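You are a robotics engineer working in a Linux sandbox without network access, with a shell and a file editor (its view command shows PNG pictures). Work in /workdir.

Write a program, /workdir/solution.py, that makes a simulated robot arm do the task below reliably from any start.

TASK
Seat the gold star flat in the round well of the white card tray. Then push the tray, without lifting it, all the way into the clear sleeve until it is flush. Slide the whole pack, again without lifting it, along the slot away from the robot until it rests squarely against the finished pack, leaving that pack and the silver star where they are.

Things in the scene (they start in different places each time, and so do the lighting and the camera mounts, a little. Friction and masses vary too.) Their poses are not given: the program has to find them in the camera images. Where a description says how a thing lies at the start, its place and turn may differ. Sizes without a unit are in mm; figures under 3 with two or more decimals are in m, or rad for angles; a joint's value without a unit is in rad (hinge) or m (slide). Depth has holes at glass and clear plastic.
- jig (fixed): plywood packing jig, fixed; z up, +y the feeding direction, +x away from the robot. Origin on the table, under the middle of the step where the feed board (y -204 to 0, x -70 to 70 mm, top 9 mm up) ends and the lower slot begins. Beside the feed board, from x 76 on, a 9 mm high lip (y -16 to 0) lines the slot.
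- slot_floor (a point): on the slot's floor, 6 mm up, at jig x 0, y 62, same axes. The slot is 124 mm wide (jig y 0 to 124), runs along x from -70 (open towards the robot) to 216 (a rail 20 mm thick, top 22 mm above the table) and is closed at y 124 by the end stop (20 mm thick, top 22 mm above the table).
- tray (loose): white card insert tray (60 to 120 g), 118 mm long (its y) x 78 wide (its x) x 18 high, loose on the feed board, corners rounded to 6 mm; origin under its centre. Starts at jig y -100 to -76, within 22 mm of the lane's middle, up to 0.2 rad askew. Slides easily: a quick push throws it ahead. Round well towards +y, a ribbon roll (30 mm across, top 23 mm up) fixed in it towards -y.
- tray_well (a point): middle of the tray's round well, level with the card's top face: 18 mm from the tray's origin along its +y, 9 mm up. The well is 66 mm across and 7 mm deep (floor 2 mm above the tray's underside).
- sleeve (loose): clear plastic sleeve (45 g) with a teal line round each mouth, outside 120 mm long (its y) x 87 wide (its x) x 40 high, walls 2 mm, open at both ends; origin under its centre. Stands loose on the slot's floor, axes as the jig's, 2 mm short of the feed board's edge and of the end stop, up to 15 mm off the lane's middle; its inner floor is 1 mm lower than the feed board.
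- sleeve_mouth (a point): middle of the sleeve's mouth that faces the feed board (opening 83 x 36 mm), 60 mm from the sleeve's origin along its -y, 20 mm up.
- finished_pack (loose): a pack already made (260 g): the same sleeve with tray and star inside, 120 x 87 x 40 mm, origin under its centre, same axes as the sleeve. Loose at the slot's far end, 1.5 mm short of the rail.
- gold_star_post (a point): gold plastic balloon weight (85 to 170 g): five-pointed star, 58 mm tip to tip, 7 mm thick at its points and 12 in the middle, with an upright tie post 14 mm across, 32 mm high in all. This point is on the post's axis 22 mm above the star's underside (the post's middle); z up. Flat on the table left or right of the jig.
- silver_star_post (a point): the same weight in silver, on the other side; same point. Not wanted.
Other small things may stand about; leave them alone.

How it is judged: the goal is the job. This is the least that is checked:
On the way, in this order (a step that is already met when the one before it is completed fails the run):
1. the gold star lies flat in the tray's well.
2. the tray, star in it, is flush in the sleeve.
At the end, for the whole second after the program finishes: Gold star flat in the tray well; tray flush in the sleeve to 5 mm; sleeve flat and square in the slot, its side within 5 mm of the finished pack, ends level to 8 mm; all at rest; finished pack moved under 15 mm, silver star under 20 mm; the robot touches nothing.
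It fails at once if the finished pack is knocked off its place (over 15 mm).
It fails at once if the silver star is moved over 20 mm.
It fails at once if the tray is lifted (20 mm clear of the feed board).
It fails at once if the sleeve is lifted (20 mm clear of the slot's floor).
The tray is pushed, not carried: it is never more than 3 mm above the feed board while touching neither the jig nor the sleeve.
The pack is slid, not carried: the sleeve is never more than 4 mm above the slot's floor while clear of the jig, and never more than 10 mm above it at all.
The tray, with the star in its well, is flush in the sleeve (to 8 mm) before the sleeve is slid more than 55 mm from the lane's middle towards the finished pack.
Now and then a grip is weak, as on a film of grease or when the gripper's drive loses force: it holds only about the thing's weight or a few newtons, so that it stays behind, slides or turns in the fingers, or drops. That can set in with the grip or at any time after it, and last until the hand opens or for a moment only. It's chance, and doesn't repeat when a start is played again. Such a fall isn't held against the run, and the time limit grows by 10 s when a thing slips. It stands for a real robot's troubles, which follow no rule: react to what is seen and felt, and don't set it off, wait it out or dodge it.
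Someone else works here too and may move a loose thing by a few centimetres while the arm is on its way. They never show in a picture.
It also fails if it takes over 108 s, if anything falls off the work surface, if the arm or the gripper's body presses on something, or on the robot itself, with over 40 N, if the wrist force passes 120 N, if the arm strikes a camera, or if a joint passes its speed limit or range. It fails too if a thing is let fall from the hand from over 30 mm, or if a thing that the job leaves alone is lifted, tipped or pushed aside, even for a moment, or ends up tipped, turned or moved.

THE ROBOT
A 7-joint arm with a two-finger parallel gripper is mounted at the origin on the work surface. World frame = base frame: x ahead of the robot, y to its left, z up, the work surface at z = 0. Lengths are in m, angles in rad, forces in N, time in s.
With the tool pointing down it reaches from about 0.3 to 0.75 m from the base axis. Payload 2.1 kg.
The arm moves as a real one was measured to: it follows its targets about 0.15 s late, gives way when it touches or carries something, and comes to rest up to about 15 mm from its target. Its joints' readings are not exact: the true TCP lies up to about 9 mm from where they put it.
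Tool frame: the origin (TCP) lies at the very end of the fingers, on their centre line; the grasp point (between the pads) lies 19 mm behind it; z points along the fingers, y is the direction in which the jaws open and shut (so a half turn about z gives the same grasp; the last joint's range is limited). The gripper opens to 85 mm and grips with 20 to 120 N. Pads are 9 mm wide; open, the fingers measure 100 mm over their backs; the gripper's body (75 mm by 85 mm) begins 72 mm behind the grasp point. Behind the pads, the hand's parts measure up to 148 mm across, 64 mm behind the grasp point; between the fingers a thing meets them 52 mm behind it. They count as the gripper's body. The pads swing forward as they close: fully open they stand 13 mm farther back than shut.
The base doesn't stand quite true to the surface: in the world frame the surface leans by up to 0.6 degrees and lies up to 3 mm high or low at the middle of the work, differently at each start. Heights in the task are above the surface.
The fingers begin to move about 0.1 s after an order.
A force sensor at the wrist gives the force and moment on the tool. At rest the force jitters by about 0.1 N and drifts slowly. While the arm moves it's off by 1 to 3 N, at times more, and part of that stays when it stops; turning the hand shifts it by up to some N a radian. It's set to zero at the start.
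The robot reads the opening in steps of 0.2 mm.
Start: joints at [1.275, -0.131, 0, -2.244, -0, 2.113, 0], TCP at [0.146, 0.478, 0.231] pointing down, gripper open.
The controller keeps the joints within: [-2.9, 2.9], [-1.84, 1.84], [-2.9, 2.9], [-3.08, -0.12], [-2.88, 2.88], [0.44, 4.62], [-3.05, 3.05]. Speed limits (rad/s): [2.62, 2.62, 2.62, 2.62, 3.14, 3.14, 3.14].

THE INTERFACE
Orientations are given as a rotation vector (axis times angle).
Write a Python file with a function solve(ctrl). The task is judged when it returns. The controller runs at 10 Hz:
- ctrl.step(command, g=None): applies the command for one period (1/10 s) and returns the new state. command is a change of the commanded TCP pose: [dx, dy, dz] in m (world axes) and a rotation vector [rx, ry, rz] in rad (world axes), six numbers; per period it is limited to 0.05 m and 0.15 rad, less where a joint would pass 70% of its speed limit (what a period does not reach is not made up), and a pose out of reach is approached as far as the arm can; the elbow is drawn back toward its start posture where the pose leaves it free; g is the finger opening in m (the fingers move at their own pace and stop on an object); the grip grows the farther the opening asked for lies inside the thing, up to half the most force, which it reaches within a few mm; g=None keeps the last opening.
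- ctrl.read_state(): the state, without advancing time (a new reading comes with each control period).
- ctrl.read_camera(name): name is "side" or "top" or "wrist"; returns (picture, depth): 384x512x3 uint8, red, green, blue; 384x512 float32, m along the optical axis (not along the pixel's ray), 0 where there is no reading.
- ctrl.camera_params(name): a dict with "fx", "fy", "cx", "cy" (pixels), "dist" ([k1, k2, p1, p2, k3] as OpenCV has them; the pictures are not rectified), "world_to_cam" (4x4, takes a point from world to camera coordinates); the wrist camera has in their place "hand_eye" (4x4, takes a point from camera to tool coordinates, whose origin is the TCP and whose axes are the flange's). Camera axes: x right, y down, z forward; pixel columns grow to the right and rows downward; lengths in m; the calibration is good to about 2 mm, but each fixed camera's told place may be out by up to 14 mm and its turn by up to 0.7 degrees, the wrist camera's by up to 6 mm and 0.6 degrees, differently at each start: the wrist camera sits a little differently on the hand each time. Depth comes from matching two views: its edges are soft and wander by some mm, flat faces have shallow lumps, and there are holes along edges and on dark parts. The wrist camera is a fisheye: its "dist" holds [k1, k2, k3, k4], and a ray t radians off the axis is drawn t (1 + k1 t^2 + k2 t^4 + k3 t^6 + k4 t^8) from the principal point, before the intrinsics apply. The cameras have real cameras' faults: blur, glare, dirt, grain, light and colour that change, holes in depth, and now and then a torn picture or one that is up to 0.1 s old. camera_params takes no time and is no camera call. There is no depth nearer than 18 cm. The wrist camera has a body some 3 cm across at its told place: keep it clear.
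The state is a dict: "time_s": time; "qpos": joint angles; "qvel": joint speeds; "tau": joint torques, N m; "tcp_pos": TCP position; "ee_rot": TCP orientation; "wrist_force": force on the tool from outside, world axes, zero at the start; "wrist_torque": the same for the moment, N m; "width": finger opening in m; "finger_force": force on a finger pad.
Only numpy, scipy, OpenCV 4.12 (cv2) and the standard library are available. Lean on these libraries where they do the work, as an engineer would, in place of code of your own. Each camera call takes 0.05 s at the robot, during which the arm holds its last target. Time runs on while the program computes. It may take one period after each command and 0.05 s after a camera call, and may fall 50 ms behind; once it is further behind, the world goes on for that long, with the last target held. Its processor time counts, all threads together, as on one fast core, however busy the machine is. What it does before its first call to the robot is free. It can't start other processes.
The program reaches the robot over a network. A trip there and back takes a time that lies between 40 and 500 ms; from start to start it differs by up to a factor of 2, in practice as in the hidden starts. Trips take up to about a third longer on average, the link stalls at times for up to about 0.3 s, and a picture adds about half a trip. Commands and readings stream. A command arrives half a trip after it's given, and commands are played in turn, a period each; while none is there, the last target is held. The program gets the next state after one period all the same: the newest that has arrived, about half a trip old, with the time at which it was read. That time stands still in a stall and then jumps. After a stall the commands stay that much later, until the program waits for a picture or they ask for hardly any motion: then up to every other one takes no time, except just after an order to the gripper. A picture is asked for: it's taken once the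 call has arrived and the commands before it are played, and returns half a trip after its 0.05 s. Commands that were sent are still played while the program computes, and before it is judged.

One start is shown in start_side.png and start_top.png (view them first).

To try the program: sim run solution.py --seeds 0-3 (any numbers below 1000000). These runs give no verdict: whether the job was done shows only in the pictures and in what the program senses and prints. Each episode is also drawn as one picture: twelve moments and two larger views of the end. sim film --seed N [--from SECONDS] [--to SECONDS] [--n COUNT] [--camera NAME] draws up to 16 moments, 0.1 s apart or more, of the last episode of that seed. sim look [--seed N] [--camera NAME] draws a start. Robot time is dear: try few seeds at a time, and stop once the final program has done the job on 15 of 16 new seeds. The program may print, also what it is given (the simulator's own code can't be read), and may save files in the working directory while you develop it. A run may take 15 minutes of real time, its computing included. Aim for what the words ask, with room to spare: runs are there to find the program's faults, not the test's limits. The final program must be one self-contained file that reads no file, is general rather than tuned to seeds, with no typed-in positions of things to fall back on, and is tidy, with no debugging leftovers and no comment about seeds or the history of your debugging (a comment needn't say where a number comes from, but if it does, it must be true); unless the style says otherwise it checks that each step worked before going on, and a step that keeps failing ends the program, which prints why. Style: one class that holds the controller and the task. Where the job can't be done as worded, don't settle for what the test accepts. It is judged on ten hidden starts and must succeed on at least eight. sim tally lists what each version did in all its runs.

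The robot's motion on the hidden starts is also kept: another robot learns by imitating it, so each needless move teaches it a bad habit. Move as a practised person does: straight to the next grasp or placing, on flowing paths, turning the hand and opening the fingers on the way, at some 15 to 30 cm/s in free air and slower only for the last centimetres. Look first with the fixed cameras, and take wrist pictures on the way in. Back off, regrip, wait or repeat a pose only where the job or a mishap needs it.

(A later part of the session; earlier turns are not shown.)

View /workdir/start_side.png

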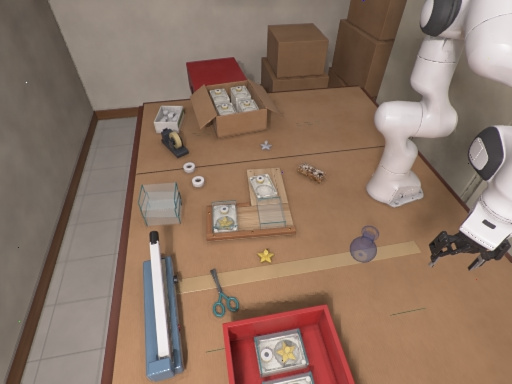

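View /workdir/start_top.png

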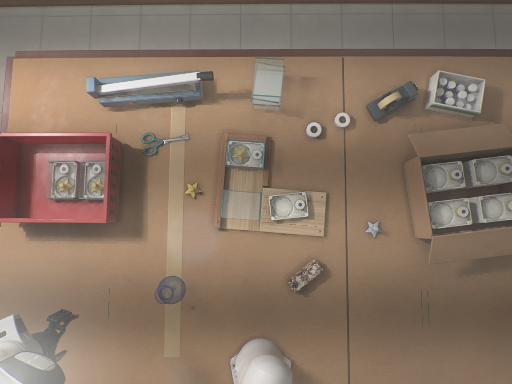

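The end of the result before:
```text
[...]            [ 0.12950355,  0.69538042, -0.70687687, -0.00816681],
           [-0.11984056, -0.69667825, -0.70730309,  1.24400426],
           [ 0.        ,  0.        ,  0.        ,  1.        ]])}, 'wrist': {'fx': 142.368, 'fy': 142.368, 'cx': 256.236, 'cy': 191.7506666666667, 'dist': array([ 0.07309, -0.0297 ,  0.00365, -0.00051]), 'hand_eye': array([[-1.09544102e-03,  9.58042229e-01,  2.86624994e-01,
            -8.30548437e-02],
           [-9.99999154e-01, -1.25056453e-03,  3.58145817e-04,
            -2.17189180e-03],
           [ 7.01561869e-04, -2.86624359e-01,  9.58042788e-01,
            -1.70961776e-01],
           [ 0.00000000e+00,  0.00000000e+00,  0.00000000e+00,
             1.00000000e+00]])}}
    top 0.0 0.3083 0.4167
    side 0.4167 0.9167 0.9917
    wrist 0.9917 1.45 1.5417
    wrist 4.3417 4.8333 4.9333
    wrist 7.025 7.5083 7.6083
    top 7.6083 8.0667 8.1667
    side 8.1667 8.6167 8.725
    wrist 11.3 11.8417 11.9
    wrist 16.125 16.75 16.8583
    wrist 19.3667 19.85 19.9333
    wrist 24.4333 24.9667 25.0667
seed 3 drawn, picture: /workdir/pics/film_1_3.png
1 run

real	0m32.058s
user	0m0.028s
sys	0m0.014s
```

```bash
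cd /workdir; cat > /tmp/v.py <<'E'
import pickle,cv2,numpy as np
import matplotlib
E
cat > /tmp/v.py <<'E'
import pickle,cv2,numpy as np
from scipy.spatial.transform import Rotation as R
P,log,pics=pickle.load(open('dev/data/probe0.pkl','rb'))
I=[cv2.resize(p[1][...,::-1],None,fx=1.5,fy=1.5,interpolation=cv2.INTER_CUBIC) for p in pics if p[0]=='wrist'][1:]
cv2.imwrite('/tmp/z.png',cv2.vconcat([cv2.hconcat(I[i:i+2]) for i in (0,2,4)]))
def dv(d,a,b): 
    o=cv2.applyColorMap(np.clip((d-a)/(b-a)*255,0,255).astype(np.uint8),cv2.COLORMAP_TURBO);o[d==0]=0;return o
cv2.imwrite('/tmp/d.png',cv2.vconcat([cv2.hconcat([dv(pics[0][2],1.1,1.26),dv(pics[1][2],.8,1.6)]),cv2.hconcat([dv(pics[3][2],.2,.45),dv(pics[4][2],.18,.33)]),cv2.hconcat([pics[5][1][...,::-1],pics[6][1][...,::-1]])]))
np.set_printoptions(precision=1,suppress=True,linewidth=200)
for p,r,s in log: print('%.2f'%s['time_s'],p*1e3,(s['tcp_pos']-p)*1e3,np.degrees((R.from_rotvec(s['ee_rot'])*R.from_rotvec(r).inv()).as_rotvec()),s['wrist_force'],'%.1f %.1f'%(s['width']*1e3,s['finger_force']),'%.2f'%s['qpos'][6])
E
python3 /tmp/v.py
```

View /tmp/z.png

View /tmp/d.png

```text
0.42 [145.6 477.9 231. ] [ 0. -0. -0.] [-0. -0.  0.] [-0.1  0.1 -0. ] 85.3 0.0 0.00
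0.99 [145.6 477.9 231. ] [ 0. -0. -0.] [-0. -0.  0.] [ 0.  -0.1 -0. ] 85.3 0.0 -0.00
1.54 [145.6 477.9 231. ] [-0.  0. -0.] [-0. -0.  0.] [-0.  -0.1 -0.1] 85.3 0.0 -0.00
1.65 [147.5 476.2 230.8] [-1.8  1.7  0.2] [-0.   0.   0.4] [-0. -0. -0.] 85.3 0.0 -0.00
1.74 [152.7 471.4 230.3] [-7.1  6.5  0.7] [-0.   0.   1.7] [ 0.  -0.1 -0. ] 85.3 0.0 0.00
1.82 [161.1 463.8 229.5] [-15.4  14.1   1.6] [-0.   0.   3.7] [-0. -0. -0.] 85.3 0.0 -0.00
1.95 [172.2 453.6 228.3] [-26.5  24.2   2.7] [-0.   0.   6.4] [-0.2 -0.1  0.1] 85.3 0.0 0.00
2.05 [185.6 441.3 227. ] [-38.6  35.7   3.7] [-0.   0.   9.4] [-1.   0.2 -0.2] 85.3 0.0 0.00
2.14 [201.2 427.1 225.4] [-49.4  46.9   3.7] [-0.2  0.2 12.5] [-1.3 -0.   0. ] 85.3 0.0 0.00
2.22 [218.5 411.4 223.6] [-59.8  58.3   3.5] [-0.4  0.3 15.5] [-0.7  0.6 -0.1] 85.3 0.0 0.00
2.34 [237.1 394.4 221.7] [-63.3  64.1   2.2] [-0.7  0.7 17. ] [-0.   0.8 -0.8] 85.3 0.0 0.02
2.44 [256.8 376.4 219.7] [-69.8  70.4   2.9] [-0.8  1.  19. ] [-0.2 -0.4 -0.1] 85.3 0.0 0.03
2.55 [277.1 357.8 217.6] [-75.6  74.7   4.2] [-0.8  1.3 20.3] [-1.1  0.1  0.1] 85.3 0.0 0.05
2.63 [297.8 338.9 215.5] [-82.8  80.1   5.5] [-0.8  1.4 22.1] [ 0.5  0.4 -1.1] 85.3 0.0 0.08
2.73 [318.5 320.  213.4] [-85.1  80.6   6.2] [-0.9  1.6 22.8] [0.4 0.4 0. ] 85.3 0.0 0.10
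2.83 [338.9 301.5 211.3] [-86.8  80.4   6.6] [-0.9  1.8 23.4] [ 2.1 -1.5  0. ] 85.3 0.0 0.13
2.90 [358.5 283.5 209.3] [-97.6  89.4   8. ] [-0.8  1.9 25.9] [-0.3 -0.3 -1. ] 85.3 0.0 0.14
3.00 [377.2 266.5 207.4] [-102.4   93.     8.4] [-0.7  1.8 26.4] [-1.4  0.5 -0.7] 85.3 0.0 0.17
3.14 [394.4 250.7 205.7] [-91.1  82.5   7. ] [-0.7  1.7 23.9] [-0.7  0.5 -0.2] 85.3 0.0 0.21
3.22 [410.  236.5 204.1] [-90.1  81.    7.2] [-0.6  1.7 24. ] [ 0.2 -1.2 -0.4] 85.3 0.0 0.23
3.33 [423.5 224.2 202.7] [-80.4  70.    7.6] [-0.2  1.6 21.5] [ 0.9 -1.3 -0.5] 85.3 0.0 0.26
3.45 [434.6 214.1 201.6] [-71.5  59.    8.5] [ 0.2  1.3 18.8] [-0.4 -0.1 -0.2] 85.3 0.0 0.29
3.53 [442.9 206.5 200.7] [-67.   52.6   8.2] [ 0.4  1.1 17.1] [-0.4  0.1 -0.2] 85.3 0.0 0.31
3.65 [448.2 201.7 200.2] [-54.8  39.3   6.4] [ 0.5  0.9 13.6] [ 0.3 -1.   0.1] 85.3 0.0 0.34
3.74 [450. 200. 200.] [-43.3  28.5   5. ] [ 0.5  0.7 10.8] [ 0.4 -0.4  0.4] 85.3 0.0 0.36
3.83 [450. 200. 200.] [-32.1  18.6   3.8] [0.3 0.6 8.1] [ 0.7 -0.4 -0.5] 85.3 0.0 0.38
3.92 [450. 200. 200.] [-21.    8.8   2.4] [0.1 0.5 5.4] [ 0.8 -0.2  0.2] 85.3 0.0 0.40
4.01 [450. 200. 200.] [-13.8   2.6   1.3] [-0.1  0.5  3.7] [ 0.6 -0.9 -0.1] 85.3 0.0 0.41
4.15 [450. 200. 200.] [-6.2 -3.7  0.1] [-0.4  0.5  1.9] [ 0.5 -0.7 -0.7] 85.3 0.0 0.42
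4.25 [450. 200. 200.] [-4.3 -4.8 -0.3] [-0.5  0.4  1.3] [ 0.2 -0.5 -0.3] 85.3 0.0 0.43
4.34 [450. 200. 200.] [-4.3 -4.3 -0.3] [-0.5  0.4  1.2] [-0.4 -0.5 -0.4] 85.3 0.0 0.43
4.93 [450. 200. 200.] [-4.  -4.5  0.5] [-0.8  0.2  1. ] [-0.4 -0.1 -0.2] 85.3 0.0 0.44
5.04 [450.1 197.5 198.7] [-4.1 -2.   1.7] [-0.8  0.2  1. ] [-0.4 -0.1 -0.2] 85.3 0.0 0.44
5.14 [450.5 190.3 195.1] [-4.4  5.2  5.3] [-0.8  0.2  1. ] [-0.4 -0.1 -0.2] 85.3 0.0 0.44
5.22 [451.  179.2 189.6] [-5.  16.2 10.9] [-0.8  0.2  1. ] [-0.4 -0.1 -0.3] 85.3 0.0 0.44
5.34 [451.8 164.9 182.5] [-5.6 30.4 18. ] [-0.8  0.2  1. ] [-0.4  0.1 -0.5] 82.9 0.0 0.44
5.41 [452.6 148.1 174.1] [-6.2 46.4 26.2] [-0.9  0.2  0.9] [-0.4  0.2 -0.3] 73.2 0.0 0.44
5.52 [453.5 129.6 164.8] [-6.2 60.6 33.9] [-1.   0.4  0.4] [-0.1  0.6 -0.3] 57.0 0.0 0.44
5.62 [454.5 110.  155. ] [-6.9 71.4 39.2] [-1.1  0.7 -0.2] [ 0.2  0.5 -0.2] 42.0 0.0 0.43
5.72 [455.5  90.  145. ] [-7.4 78.6 42.1] [-1.2  1.  -0.5] [-0.2  1.   0.6] 40.0 0.0 0.41
5.81 [456.5  70.4 135.2] [-7.9 83.9 44.2] [-1.2  1.2 -0.7] [-0.1  0.3 -0.1] 40.0 0.0 0.39
5.92 [457.4  51.9 125.9] [-8.  81.5 42.8] [-1.   1.3 -0.9] [-0.8  0.8 -0.4] 40.0 0.0 0.35
5.97 [458.2  35.1 117.5] [-8.5 90.3 47.3] [-0.9  1.4 -1. ] [-0.   0.4  0.1] 40.0 0.0 0.33
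6.07 [459.   20.8 110.4] [-8.6 84.9 44.8] [-0.8  1.4 -1.1] [ 0.1 -0.9 -0.1] 40.0 0.0 0.29
6.21 [459.5   9.7 104.9] [-8.4 68.1 36.6] [-0.6  1.4 -1.1] [-0.4 -1.  -0. ] 40.0 0.0 0.23
6.33 [459.9   2.5 101.3] [-8.  51.9 28.6] [-0.5  1.3 -1.1] [-0.4 -0.5 -1.2] 40.0 0.0 0.18
6.44 [460.   0. 100.] [-7.4 36.8 21.2] [-0.6  1.2 -1. ] [-0.1 -0.5 -0.7] 40.0 0.0 0.14
6.53 [460.   0. 100.] [-6.7 23.3 14.6] [-0.7  1.2 -0.9] [-0.6 -0.5 -0.4] 40.0 0.0 0.11
6.58 [460.   0. 100.] [-6.4 17.7 11.9] [-0.8  1.2 -0.8] [-0.1 -0.5 -0.2] 40.0 0.0 0.10
6.74 [460.   0. 100.] [-5.3  1.5  3.7] [-0.9  1.1 -0.6] [ 0.  -0.8 -0.6] 40.0 0.0 0.06
6.82 [460.   0. 100.] [-4.8 -1.6  1.9] [-0.9  1.1 -0.6] [-0.2 -0.8 -0.6] 40.0 0.0 0.05
6.92 [460.   0. 100.] [-4.4 -3.   1. ] [-0.9  1.1 -0.5] [-0.2 -0.5 -0.6] 40.0 0.0 0.04
7.03 [460.   0. 100.] [-4.2 -2.3  1.1] [-0.9  1.  -0.4] [-0.2 -0.5 -0.3] 40.0 0.0 0.04
7.61 [460.   0. 100.] [-4.1 -1.8  1.4] [-0.9  1.  -0.3] [-0.2 -0.5 -0.5] 40.0 0.0 0.04
8.17 [460.   0. 100.] [-4.  -1.8  1.4] [-0.9  1.  -0.3] [-0.2 -0.5 -0.5] 40.0 0.0 0.04
8.72 [460.   0. 100.] [-4.  -1.8  1.4] [-0.9  1.  -0.3] [-0.2 -0.5 -0.5] 40.0 0.0 0.04
8.80 [460.   -0.6  99.9] [-4.  -1.3  1.6] [-0.9  1.  -1. ] [-0.2 -0.4 -0.5] 40.0 0.0 0.04
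8.87 [460.   -2.2  99.4] [-4.   0.4  2. ] [-0.9  1.  -2.9] [-0.2 -0.5 -0.7] 40.0 0.0 0.04
9.04 [460.   -4.9  98.8] [-4.   3.   2.7] [-0.9  0.9 -5.8] [-0.2 -0.4 -0.5] 40.0 0.0 0.04
9.12 [460.   -8.3  97.9] [-4.   6.5  3.5] [-1.   0.9 -9.7] [-0.1 -0.5 -0.6] 40.0 0.0 0.04
9.18 [460.  -12.5  96.9] [-4.  10.6  4.6] [ -1.    0.9 -14.2] [-0.2 -0.4 -0.4] 40.0 0.0 0.03
9.30 [460.  -17.3  95.7] [-4.  14.5  5.8] [ -1.    0.8 -18.6] [-0.3 -0.2 -0.2] 40.0 0.0 0.02
9.44 [460.  -22.5  94.4] [-4.1 16.5  6.9] [ -1.    0.8 -21.6] [-0.4 -0.1 -0.2] 40.0 0.0 -0.04
9.53 [460.  -28.2  93. ] [-4.2 18.9  7.7] [ -1.1   0.8 -25.1] [-0.1 -0.3  0.2] 40.0 0.0 -0.10
9.64 [460.  -34.   91.5] [-4.3 20.4  8.1] [ -1.    0.8 -27.7] [-0.2 -0.  -0.4] 40.0 0.0 -0.18
9.74 [460. -40.  90.] [-4.3 22.7  8.6] [ -1.1   0.8 -30.4] [ 0.2 -0.5  0.1] 40.0 0.0 -0.26
9.84 [460.  -46.   88.5] [-4.3 24.3  9. ] [ -1.1   0.8 -32.2] [-0.1 -0.3 -0.3] 40.0 0.0 -0.36
9.91 [460.  -51.8  87. ] [-4.3 26.7  9.6] [ -1.1   0.8 -35. ] [ 0.1 -0.2  0.2] 40.0 0.0 -0.43
10.03 [460.  -57.5  85.6] [-4.4 25.5  9.3] [ -1.    0.8 -34.3] [-0.2  0.5 -0.7] 40.0 0.0 -0.57
10.13 [460.  -62.7  84.3] [-4.6 24.6  9. ] [ -1.    0.8 -33.6] [-0.3 -0.1 -0.2] 40.0 0.0 -0.70
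10.24 [460.  -67.5  83.1] [-4.8 23.3  8.6] [ -0.9   0.8 -31.9] [ 0.5 -0.8 -0.4] 40.0 0.0 -0.84
10.33 [460.  -71.7  82.1] [-5.1 22.2  8.2] [ -0.9   0.8 -30.6] [-0.5 -0.8 -0.2] 40.0 0.0 -0.96
10.41 [460.  -75.1  81.2] [-5.3 21.3  8. ] [ -0.8   0.8 -29.6] [-0.3 -0.1 -0.9] 40.0 0.0 -1.05
10.53 [460.  -77.8  80.6] [-5.7 17.4  6.9] [ -0.8   0.9 -25.2] [-0.3 -0.1 -0.4] 40.0 0.0 -1.20
10.64 [460.  -79.4  80.1] [-6.2 13.3  5.7] [ -0.7   0.9 -20.2] [-0.4 -0.3 -0.8] 40.0 0.0 -1.33
10.74 [460. -80.  80.] [-6.5  9.6  4.7] [ -0.6   0.9 -15.5] [ 0.1  0.2 -0.9] 40.0 0.0 -1.44
10.82 [460. -80.  80.] [-6.8  6.6  3.8] [ -0.6   0.9 -11.5] [-0.6  0.5 -0.2] 40.0 0.0 -1.51
10.91 [460. -80.  80.] [-7.  4.  3.] [-0.5  0.9 -8.1] [-0.3 -0.2 -0.2] 40.0 0.0 -1.58
11.03 [460. -80.  80.] [-7.2  1.3  2.3] [-0.5  0.9 -4.4] [-0.2 -0.3 -0.3] 40.0 0.0 -1.65
11.08 [460. -80.  80.] [-7.2  0.5  2. ] [-0.5  0.9 -3. ] [-0.   0.1 -0.8] 40.0 0.0 -1.68
11.22 [460. -80.  80.] [-7.  -0.2  1.8] [-0.5  0.9 -1.2] [-0.2 -0.1 -0.3] 40.0 0.0 -1.71
11.30 [460. -80.  80.] [-6.9  0.   1.8] [-0.5  0.9 -0.8] [-0.2 -0.2 -0.8] 40.0 0.0 -1.72
11.90 [460. -80.  80.] [-6.8  0.4  1.7] [-0.4  0.9 -0.4] [-0.4 -0.1 -0.7] 40.0 0.0 -1.72
11.97 [460. -80.  80.] [-6.8  0.4  1.7] [-0.4  0.9  0.4] [-0.3 -0.  -0.7] 40.0 0.0 -1.72
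12.14 [460. -80.  80.] [-6.8  0.4  1.7] [-0.4  0.9  2.7] [-0.3 -0.  -0.6] 40.0 0.0 -1.72
12.24 [460. -80.  80.] [-6.8  0.4  1.7] [-0.4  0.9  6.3] [-0.3 -0.1 -0.6] 40.0 0.0 -1.72
12.33 [460. -80.  80.] [-6.8  0.4  1.7] [-0.3  1.  11. ] [-0.2 -0.  -0.7] 35.4 0.0 -1.72
12.45 [460. -80.  80.] [-6.8  0.1  1.7] [-0.2  1.  16.4] [-0.2 -0.  -0.6] 17.9 0.0 -1.72
12.54 [460. -80.  80.] [-6.9 -0.2  1.7] [-0.1  0.9 21.7] [-0.1  0.  -0.4] 13.9 0.0 -1.71
12.65 [460. -80.  80.] [-6.9 -0.4  1.7] [-0.1  0.9 26.4] [-0.  -0.3 -0.4] 13.9 0.0 -1.67
12.75 [460. -80.  80.] [-6.9 -0.2  1.7] [-0.   0.9 31. ] [-0.  -0.3 -0.5] 13.9 0.0 -1.62
12.84 [460. -80.  80.] [-6.8 -0.   1.7] [ 0.   0.9 34.7] [-0.3 -0.  -0.3] 13.9 0.0 -1.56
12.91 [460. -80.  80.] [-6.8  0.   1.7] [ 0.   0.9 38.8] [ 0.5  0.1 -0.7] 13.9 0.0 -1.50
13.03 [460. -80.  80.] [-6.7  0.1  1.8] [ 0.   0.9 39.2] [ 0.2  0.1 -0.1] 13.9 0.0 -1.38
13.12 [460. -80.  80.] [-6.6  0.1  1.8] [ 0.1  0.9 40.1] [-0.2 -0.5 -0.3] 13.9 0.0 -1.27
13.22 [460. -80.  80.] [-6.6  0.1  1.8] [ 0.   0.9 39.5] [-0.4 -0.3 -0.4] 13.9 0.0 -1.15
13.32 [460. -80.  80.] [-6.5  0.2  1.8] [ 0.   0.9 37.8] [-0.5 -0.7  0.1] 13.9 0.0 -1.02
13.41 [460. -80.  80.] [-6.5  0.2  1.8] [ 0.   0.9 35.8] [-0.1 -0.5 -0.1] 13.9 0.0 -0.91
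13.52 [460. -80.  80.] [-6.4  0.2  1.8] [-0.   0.9 31.5] [-0.  -0.4 -0.9] 13.9 0.0 -0.77
13.65 [460. -80.  80.] [-6.4  0.3  1.8] [-0.1  0.9 24.6] [ 0.4 -0.2 -0.5] 13.9 0.0 -0.61
13.73 [460. -80.  80.] [-6.4  0.3  1.8] [-0.1  0.9 20.1] [-0.3 -0.8 -0.6] 13.9 0.0 -0.52
13.82 [460. -80.  80.] [-6.4  0.3  1.8] [-0.1  0.9 16.1] [ 0.2 -0.7 -0.3] 13.9 0.0 -0.43
13.90 [460. -80.  80.] [-6.4  0.3  1.8] [-0.2  0.8 14.2] [-0.3 -0.4 -0.7] 13.9 0.0 -0.36
14.01 [460. -80.  80.] [-6.4  0.3  1.8] [-0.2  0.8 13.3] [-0.2 -0.3 -0.2] 13.9 0.0 -0.28
14.13 [460. -80.  80.] [-6.4  0.3  1.8] [-0.1  0.8 14.7] [-0.5 -0.1 -0.4] 13.9 0.0 -0.22
14.23 [460. -80.  80.] [-6.4  0.3  1.8] [-0.1  0.9 18.8] [ 0.1 -0.3 -0.5] 13.9 0.0 -0.20
14.32 [460. -80.  80.] [-6.4  0.2  1.8] [-0.1  0.9 23.8] [ 0.  -0.2 -0.5] 13.9 0.0 -0.17
14.43 [460. -80.  80.] [-6.5  0.1  1.8] [-0.   0.9 28.3] [ 0.2 -0.2 -0.3] 13.9 0.0 -0.13
14.51 [460. -80.  80.] [-6.5  0.1  1.8] [ 0.   0.9 33.1] [-0.4  0.1 -0.4] 13.9 0.0 -0.09
14.61 [460. -80.  80.] [-6.4  0.1  1.8] [ 0.   0.9 36.5] [-0.2 -0.6 -0.5] 13.9 0.0 -0.02
14.72 [460. -80.  80.] [-6.4  0.2  1.8] [ 0.   0.9 38.4] [-0.6 -0.3 -0.1] 13.9 0.0 0.08
14.82 [460. -80.  80.] [-6.4  0.3  1.8] [ 0.1  0.9 39.2] [-0.2 -0.5 -0.1] 13.9 0.0 0.19
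14.93 [460. -80.  80.] [-6.4  0.4  1.8] [ 0.1  0.9 39. ] [-0.5 -0.6 -0.2] 13.9 0.0 0.32
14.93 [460. -80.  80.] [-6.4  0.4  1.8] [ 0.1  0.9 45.3] [-0.5 -0.6 -0.2] 13.9 0.0 0.32
14.93 [460. -80.  80.] [-6.4  0.4  1.8] [ 0.1  0.9 50.9] [-0.5 -0.6 -0.2] 13.9 0.0 0.32
15.20 [460. -80.  80.] [-6.5  0.5  1.7] [ 0.   0.9 36.3] [-0.2 -0.4  0.2] 13.9 0.0 0.66
15.32 [460. -80.  80.] [-6.5  0.7  1.6] [ 0.   0.9 32.4] [-0.2 -0.3 -0.3] 13.9 0.0 0.79
15.45 [460. -80.  80.] [-6.5  0.6  1.6] [-0.   0.9 30. ] [-0.4 -0.5 -0.3] 13.9 0.0 0.87
15.54 [460. -80.  80.] [-6.6  0.3  1.5] [-0.   0.9 25.9] [ 0.2 -0.5 -0.4] 13.9 0.0 0.95
15.63 [460. -80.  80.] [-6.6  0.3  1.5] [-0.1  0.9 20.6] [ 0.5 -0.4  0.1] 13.9 0.0 1.05
15.75 [460. -80.  80.] [-6.5  0.5  1.5] [-0.1  0.9 14.2] [ 0.1 -0.4 -0.4] 13.9 0.0 1.16
15.85 [460. -80.  80.] [-6.5  0.6  1.5] [-0.2  0.9  9.5] [-0.4 -0.4 -0.9] 13.9 0.0 1.24
15.93 [460. -80.  80.] [-6.6  0.7  1.4] [-0.2  0.9  6.6] [-0.1 -0.6 -0.2] 13.9 0.0 1.29
15.97 [460. -80.  80.] [-6.6  0.6  1.4] [-0.2  0.9  5. ] [ 0.2 -0.9 -0.3] 13.9 0.0 1.32
16.12 [460. -80.  80.] [-6.6  0.5  1.4] [-0.2  0.9  2.2] [-0.4 -0.6 -0.6] 13.9 0.0 1.37
16.86 [460. -80.  80.] [-6.6  0.4  1.4] [-0.2  0.9  1. ] [-0.4 -0.5 -0.3] 13.9 0.0 1.39
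16.96 [460.  -79.8  80. ] [-6.6  0.1  1.4] [-0.2  0.9  1. ] [-0.4 -0.5 -0.2] 13.9 0.0 1.39
17.07 [460.  -79.2  80. ] [-6.6 -0.5  1.4] [-0.2  0.9  1. ] [-0.4 -0.4 -0.3] 13.9 0.0 1.39
17.17 [460.  -78.2  80. ] [-6.6 -1.4  1.4] [-0.2  0.9  1. ] [-0.3 -0.4 -0.3] 13.9 0.0 1.39
17.27 [460.  -76.9  80. ] [-6.6 -2.7  1.4] [-0.2  0.9  1. ] [-0.3 -0.5 -0.3] 13.9 0.0 1.39
17.34 [460.  -75.3  80. ] [-6.6 -4.2  1.4] [-0.2  0.9  1. ] [-0.4 -0.4 -0.2] 5.5 0.0 1.39
17.43 [460.  -73.5  80. ] [-6.6 -5.8  1.4] [-0.2  0.9  1. ] [-0.6 -0.5 -0.2] 0.0 0.0 1.39
17.56 [460.  -71.5  80. ] [-6.4 -6.9  1.4] [-0.2  0.9  1. ] [-0.5 -0.4 -0.4] 0.0 0.0 1.39
17.64 [460.  -69.4  80. ] [-6.3 -8.1  1.4] [-0.2  0.9  1.1] [-0.2 -0.5 -0.3] 0.0 0.0 1.39
17.75 [460.  -67.2  80. ] [-6.  -8.7  1.4] [-0.2  0.9  1.1] [-0.  -0.5 -0.2] 0.0 0.0 1.40
17.86 [460. -65.  80.] [-5.7 -9.2  1.4] [-0.2  0.9  1.1] [-0.3 -0.1 -0.4] 0.0 0.0 1.40
17.92 [460.  -62.8  80. ] [ -5.6 -10.5   1.4] [-0.2  0.9  1.1] [-0.1 -0.3 -0.3] 0.0 0.0 1.40
17.99 [460.  -60.6  80. ] [ -5.3 -11.3   1.4] [-0.2  0.9  1.1] [-0.  -0.4 -0.4] 0.0 0.0 1.40
18.15 [460.  -58.5  80. ] [ -4.9 -10.4   1.4] [-0.2  0.9  1.1] [ 0.1 -1.  -0.1] 0.0 0.0 1.41
18.27 [460.  -56.5  80. ] [ -4.5 -10.1   1.4] [-0.2  0.9  1. ] [ 0.1 -0.5 -0.3] 0.0 0.0 1.42
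18.33 [460.  -54.7  80. ] [ -4.3 -10.6   1.4] [-0.2  0.9  1. ] [ 0.1 -0.3  0. ] 0.0 0.0 1.42
18.47 [460.  -53.1  80. ] [-4.  -9.4  1.4] [-0.2  0.9  1. ] [-0.1 -0.6 -0.5] 0.0 0.0 1.43
18.57 [460.  -51.8  80. ] [-3.7 -8.8  1.4] [-0.2  0.9  1. ] [ 0.1 -0.5 -0.3] 0.0 0.0 1.43
18.67 [460.  -50.8  80. ] [-3.5 -7.9  1.4] [-0.2  0.9  1. ] [-0.3 -0.1 -0.4] 0.0 0.0 1.43
18.76 [460.  -50.2  80. ] [-3.3 -7.   1.4] [-0.2  0.9  1. ] [-0.3 -0.3 -0.5] 0.0 0.0 1.44
18.87 [460. -50.  80.] [-3.2 -5.6  1.3] [-0.2  0.9  1. ] [-0.2 -0.2 -0.2] 0.0 0.0 1.44
18.96 [460. -50.  80.] [-3.2 -4.4  1.2] [-0.2  0.9  1. ] [-0.  -0.3 -0.3] 0.0 0.0 1.44
19.06 [460. -50.  80.] [-3.2 -3.3  1.1] [-0.2  0.9  0.9] [-0.1 -0.6 -0.3] 0.0 0.0 1.45
19.17 [460. -50.  80.] [-3.2 -2.5  1.1] [-0.2  0.9  0.9] [-0.1 -0.5 -0.4] 0.0 0.0 1.45
19.26 [460. -50.  80.] [-3.2 -2.1  1. ] [-0.2  0.9  0.9] [-0.3 -0.5 -0.2] 0.0 0.0 1.45
19.37 [460. -50.  80.] [-3.2 -2.   1. ] [-0.2  0.9  0.9] [-0.3 -0.5 -0.2] 0.0 0.0 1.45
19.93 [460. -50.  80.] [-3.2 -2.   1. ] [-0.2  0.9  0.9] [-0.3 -0.5 -0.1] 0.0 0.0 1.45
20.07 [460.1 -50.   80. ] [-3.3 -2.   1. ] [-0.2  0.9  0.9] [-0.3 -0.5 -0.2] 0.0 0.0 1.45
20.13 [460.6 -50.   80. ] [-3.7 -2.   1. ] [-0.2  0.9  0.9] [-0.2 -0.5 -0.2] 0.0 0.0 1.45
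20.27 [461.2 -50.   80. ] [-4.4 -2.   1. ] [-0.2  0.9  0.9] [-0.3 -0.6 -0.2] 0.0 0.0 1.45
20.36 [462.1 -50.   80. ] [-5.3 -2.   1. ] [-0.2  0.9  0.9] [-0.2 -0.5 -0.2] 0.0 0.0 1.45
20.45 [463.1 -50.   80. ] [-6.3 -2.   1. ] [-0.2  0.9  0.9] [-0.3 -0.7 -0.2] 0.0 0.0 1.45
20.51 [464.3 -50.   80. ] [-7.5 -2.   1. ] [-0.2  0.9  0.9] [-0.3 -0.5 -0. ] 0.0 0.0 1.45
20.63 [465.6 -50.   80. ] [-8.8 -2.   1. ] [-0.2  0.9  0.9] [-0.3 -0.5 -0.2] 0.0 0.0 1.45
20.73 [467. -50.  80.] [-10.2  -1.9   1. ] [-0.2  0.9  0.9] [-0.4 -0.6 -0.2] 0.0 0.0 1.45
20.87 [468.5 -50.   80. ] [-11.7  -1.8   1. ] [-0.2  0.9  0.9] [-0.2 -0.5 -0.1] 0.0 0.0 1.45
20.93 [470. -50.  80.] [-13.1  -1.7   1.1] [-0.2  0.9  0.9] [-0.  -0.5 -0.2] 0.0 0.0 1.45
21.06 [471.5 -50.   80. ] [-13.5  -1.7   1.6] [-0.2  0.8  0.9] [-0.4 -0.4 -0.4] 0.0 0.0 1.45
21.17 [473. -50.  80.] [-13.4  -1.7   1.9] [-0.2  0.7  0.9] [-0.2 -0.5 -0.1] 0.0 0.0 1.45
21.27 [474.4 -50.   80. ] [-13.3  -1.7   1.9] [-0.2  0.7  0.9] [-0.4 -0.3 -0.4] 0.0 0.0 1.45
21.33 [475.7 -50.   80. ] [-13.6  -1.8   1.8] [-0.2  0.7  0.9] [-0.3 -0.3 -0.4] 0.0 0.0 1.45
21.46 [476.9 -50.   80. ] [-12.7  -1.8   1.6] [-0.2  0.6  0.9] [-0.1 -0.4 -0.1] 0.0 0.0 1.45
21.55 [477.9 -50.   80. ] [-12.2  -1.9   1.5] [-0.2  0.6  0.9] [-0.4 -0.3 -0.3] 0.0 0.0 1.45
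21.66 [478.8 -50.   80. ] [-11.3  -1.9   1.5] [-0.2  0.5  0.9] [-0.4 -0.5 -0.2] 0.0 0.0 1.45
21.77 [479.4 -50.   80. ] [-10.3  -1.9   1.4] [-0.2  0.5  0.9] [-0.1 -0.3 -0. ] 0.0 0.0 1.45
21.87 [479.9 -50.   80. ] [-9.3 -2.   1.4] [-0.2  0.4  0.9] [-0.  -0.3 -0.2] 0.0 0.0 1.45
21.94 [480. -50.  80.] [-8.5 -2.   1.3] [-0.2  0.4  0.9] [-0.3 -0.2 -0.1] 0.0 0.0 1.45
22.07 [480. -50.  80.] [-7.1 -2.   1.2] [-0.3  0.4  0.9] [-0.  -0.1 -0.5] 0.0 0.0 1.45
22.17 [480. -50.  80.] [-6.3 -2.1  1.2] [-0.3  0.4  0.9] [-0.2 -0.5 -0.6] 0.0 0.0 1.45
22.20 [480. -50.  80.] [-6.  -2.1  1.1] [-0.3  0.4  0.9] [-0.2 -0.3 -0.4] 0.0 0.0 1.45
22.37 [480. -50.  80.] [-5.3 -2.1  1. ] [-0.3  0.3  0.9] [-0.1 -0.2 -0.3] 0.0 0.0 1.45
22.47 [480. -50.  80.] [-5.2 -2.1  1. ] [-0.3  0.3  0.9] [-0.2 -0.2 -0.2] 0.0 0.0 1.45
22.57 [480.  -50.   79.7] [-5.2 -2.1  1.2] [-0.3  0.3  0.9] [-0.2 -0.2 -0.1] 0.0 0.0 1.45
22.67 [480. -50.  79.] [-5.2 -2.1  2. ] [-0.3  0.3  0.9] [-0.2 -0.2 -0.1] 0.0 0.0 1.45
22.75 [480.  -50.   77.8] [-5.2 -2.1  3.1] [-0.3  0.3  0.9] [-0.2 -0.2 -0.2] 0.0 0.0 1.45
22.80 [480.  -50.   76.5] [-5.2 -2.1  4.5] [-0.3  0.3  0.9] [-0.2 -0.3 -0.2] 0.0 0.0 1.45
22.96 [480. -50.  75.] [-5.3 -2.1  5.9] [-0.3  0.4  0.9] [-0.2 -0.2 -0. ] 14.6 0.0 1.45
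23.06 [480.  -50.   73.5] [-5.5 -2.1  7. ] [-0.2  0.4  0.9] [-0.  -0.2 -0.1] 29.6 0.0 1.45
23.17 [480.  -50.   72.2] [-5.9 -2.   7.4] [-0.2  0.5  0.9] [-0.1 -0.2 -0.1] 46.0 0.0 1.45
23.27 [480. -50.  71.] [-6.6 -2.   7.3] [-0.2  0.7  0.9] [ 0.  -0.1 -0.1] 61.0 0.0 1.45
23.35 [480.  -50.   70.3] [-7.2 -1.9  6.9] [-0.2  0.8  0.9] [ 0.2 -0.5  0. ] 73.4 0.0 1.45
23.47 [480. -50.  70.] [-7.9 -1.8  5.5] [-0.2  1.   0.9] [-0.  -0.2 -0.5] 84.9 0.0 1.45
23.53 [480. -50.  70.] [-8.  -1.8  4.6] [-0.2  1.   0.9] [-0.  -0.3 -0.4] 85.1 0.0 1.45
23.65 [480. -50.  70.] [-8.  -1.8  3.1] [-0.2  1.1  0.9] [ 0.2 -0.2 -0.3] 85.1 0.0 1.45
23.76 [480. -50.  70.] [-8.  -1.8  2. ] [-0.2  1.1  0.9] [-0.  -0.1 -0.3] 85.1 0.0 1.45
23.82 [480. -50.  70.] [-7.9 -1.8  1.6] [-0.2  1.1  0.9] [-0.1 -0.1 -0.2] 85.1 0.0 1.45
23.94 [480. -50.  70.] [-7.8 -1.8  1.3] [-0.2  1.1  0.9] [-0.2 -0.1 -0.1] 85.1 0.0 1.45
24.06 [480. -50.  70.] [-7.6 -1.9  1.4] [-0.2  1.   0.9] [-0.2 -0.2 -0.2] 85.1 0.0 1.45
24.14 [480. -50.  70.] [-7.6 -1.9  1.4] [-0.2  1.   0.9] [-0.2 -0.2 -0.2] 85.1 0.0 1.45
24.26 [480. -50.  70.] [-7.6 -1.9  1.4] [-0.2  1.   0.9] [-0.2 -0.2 -0.1] 85.1 0.0 1.45
24.34 [480. -50.  70.] [-7.6 -1.9  1.4] [-0.2  1.   0.9] [-0.2 -0.1 -0.2] 85.1 0.0 1.45
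24.43 [480. -50.  70.] [-7.6 -1.9  1.4] [-0.2  1.   0.9] [-0.3 -0.2 -0.1] 85.1 0.0 1.45
25.07 [480. -50.  70.] [-7.6 -1.9  1.4] [-0.2  1.   0.9] [-0.2 -0.2 -0.1] 85.1 0.0 1.45
```

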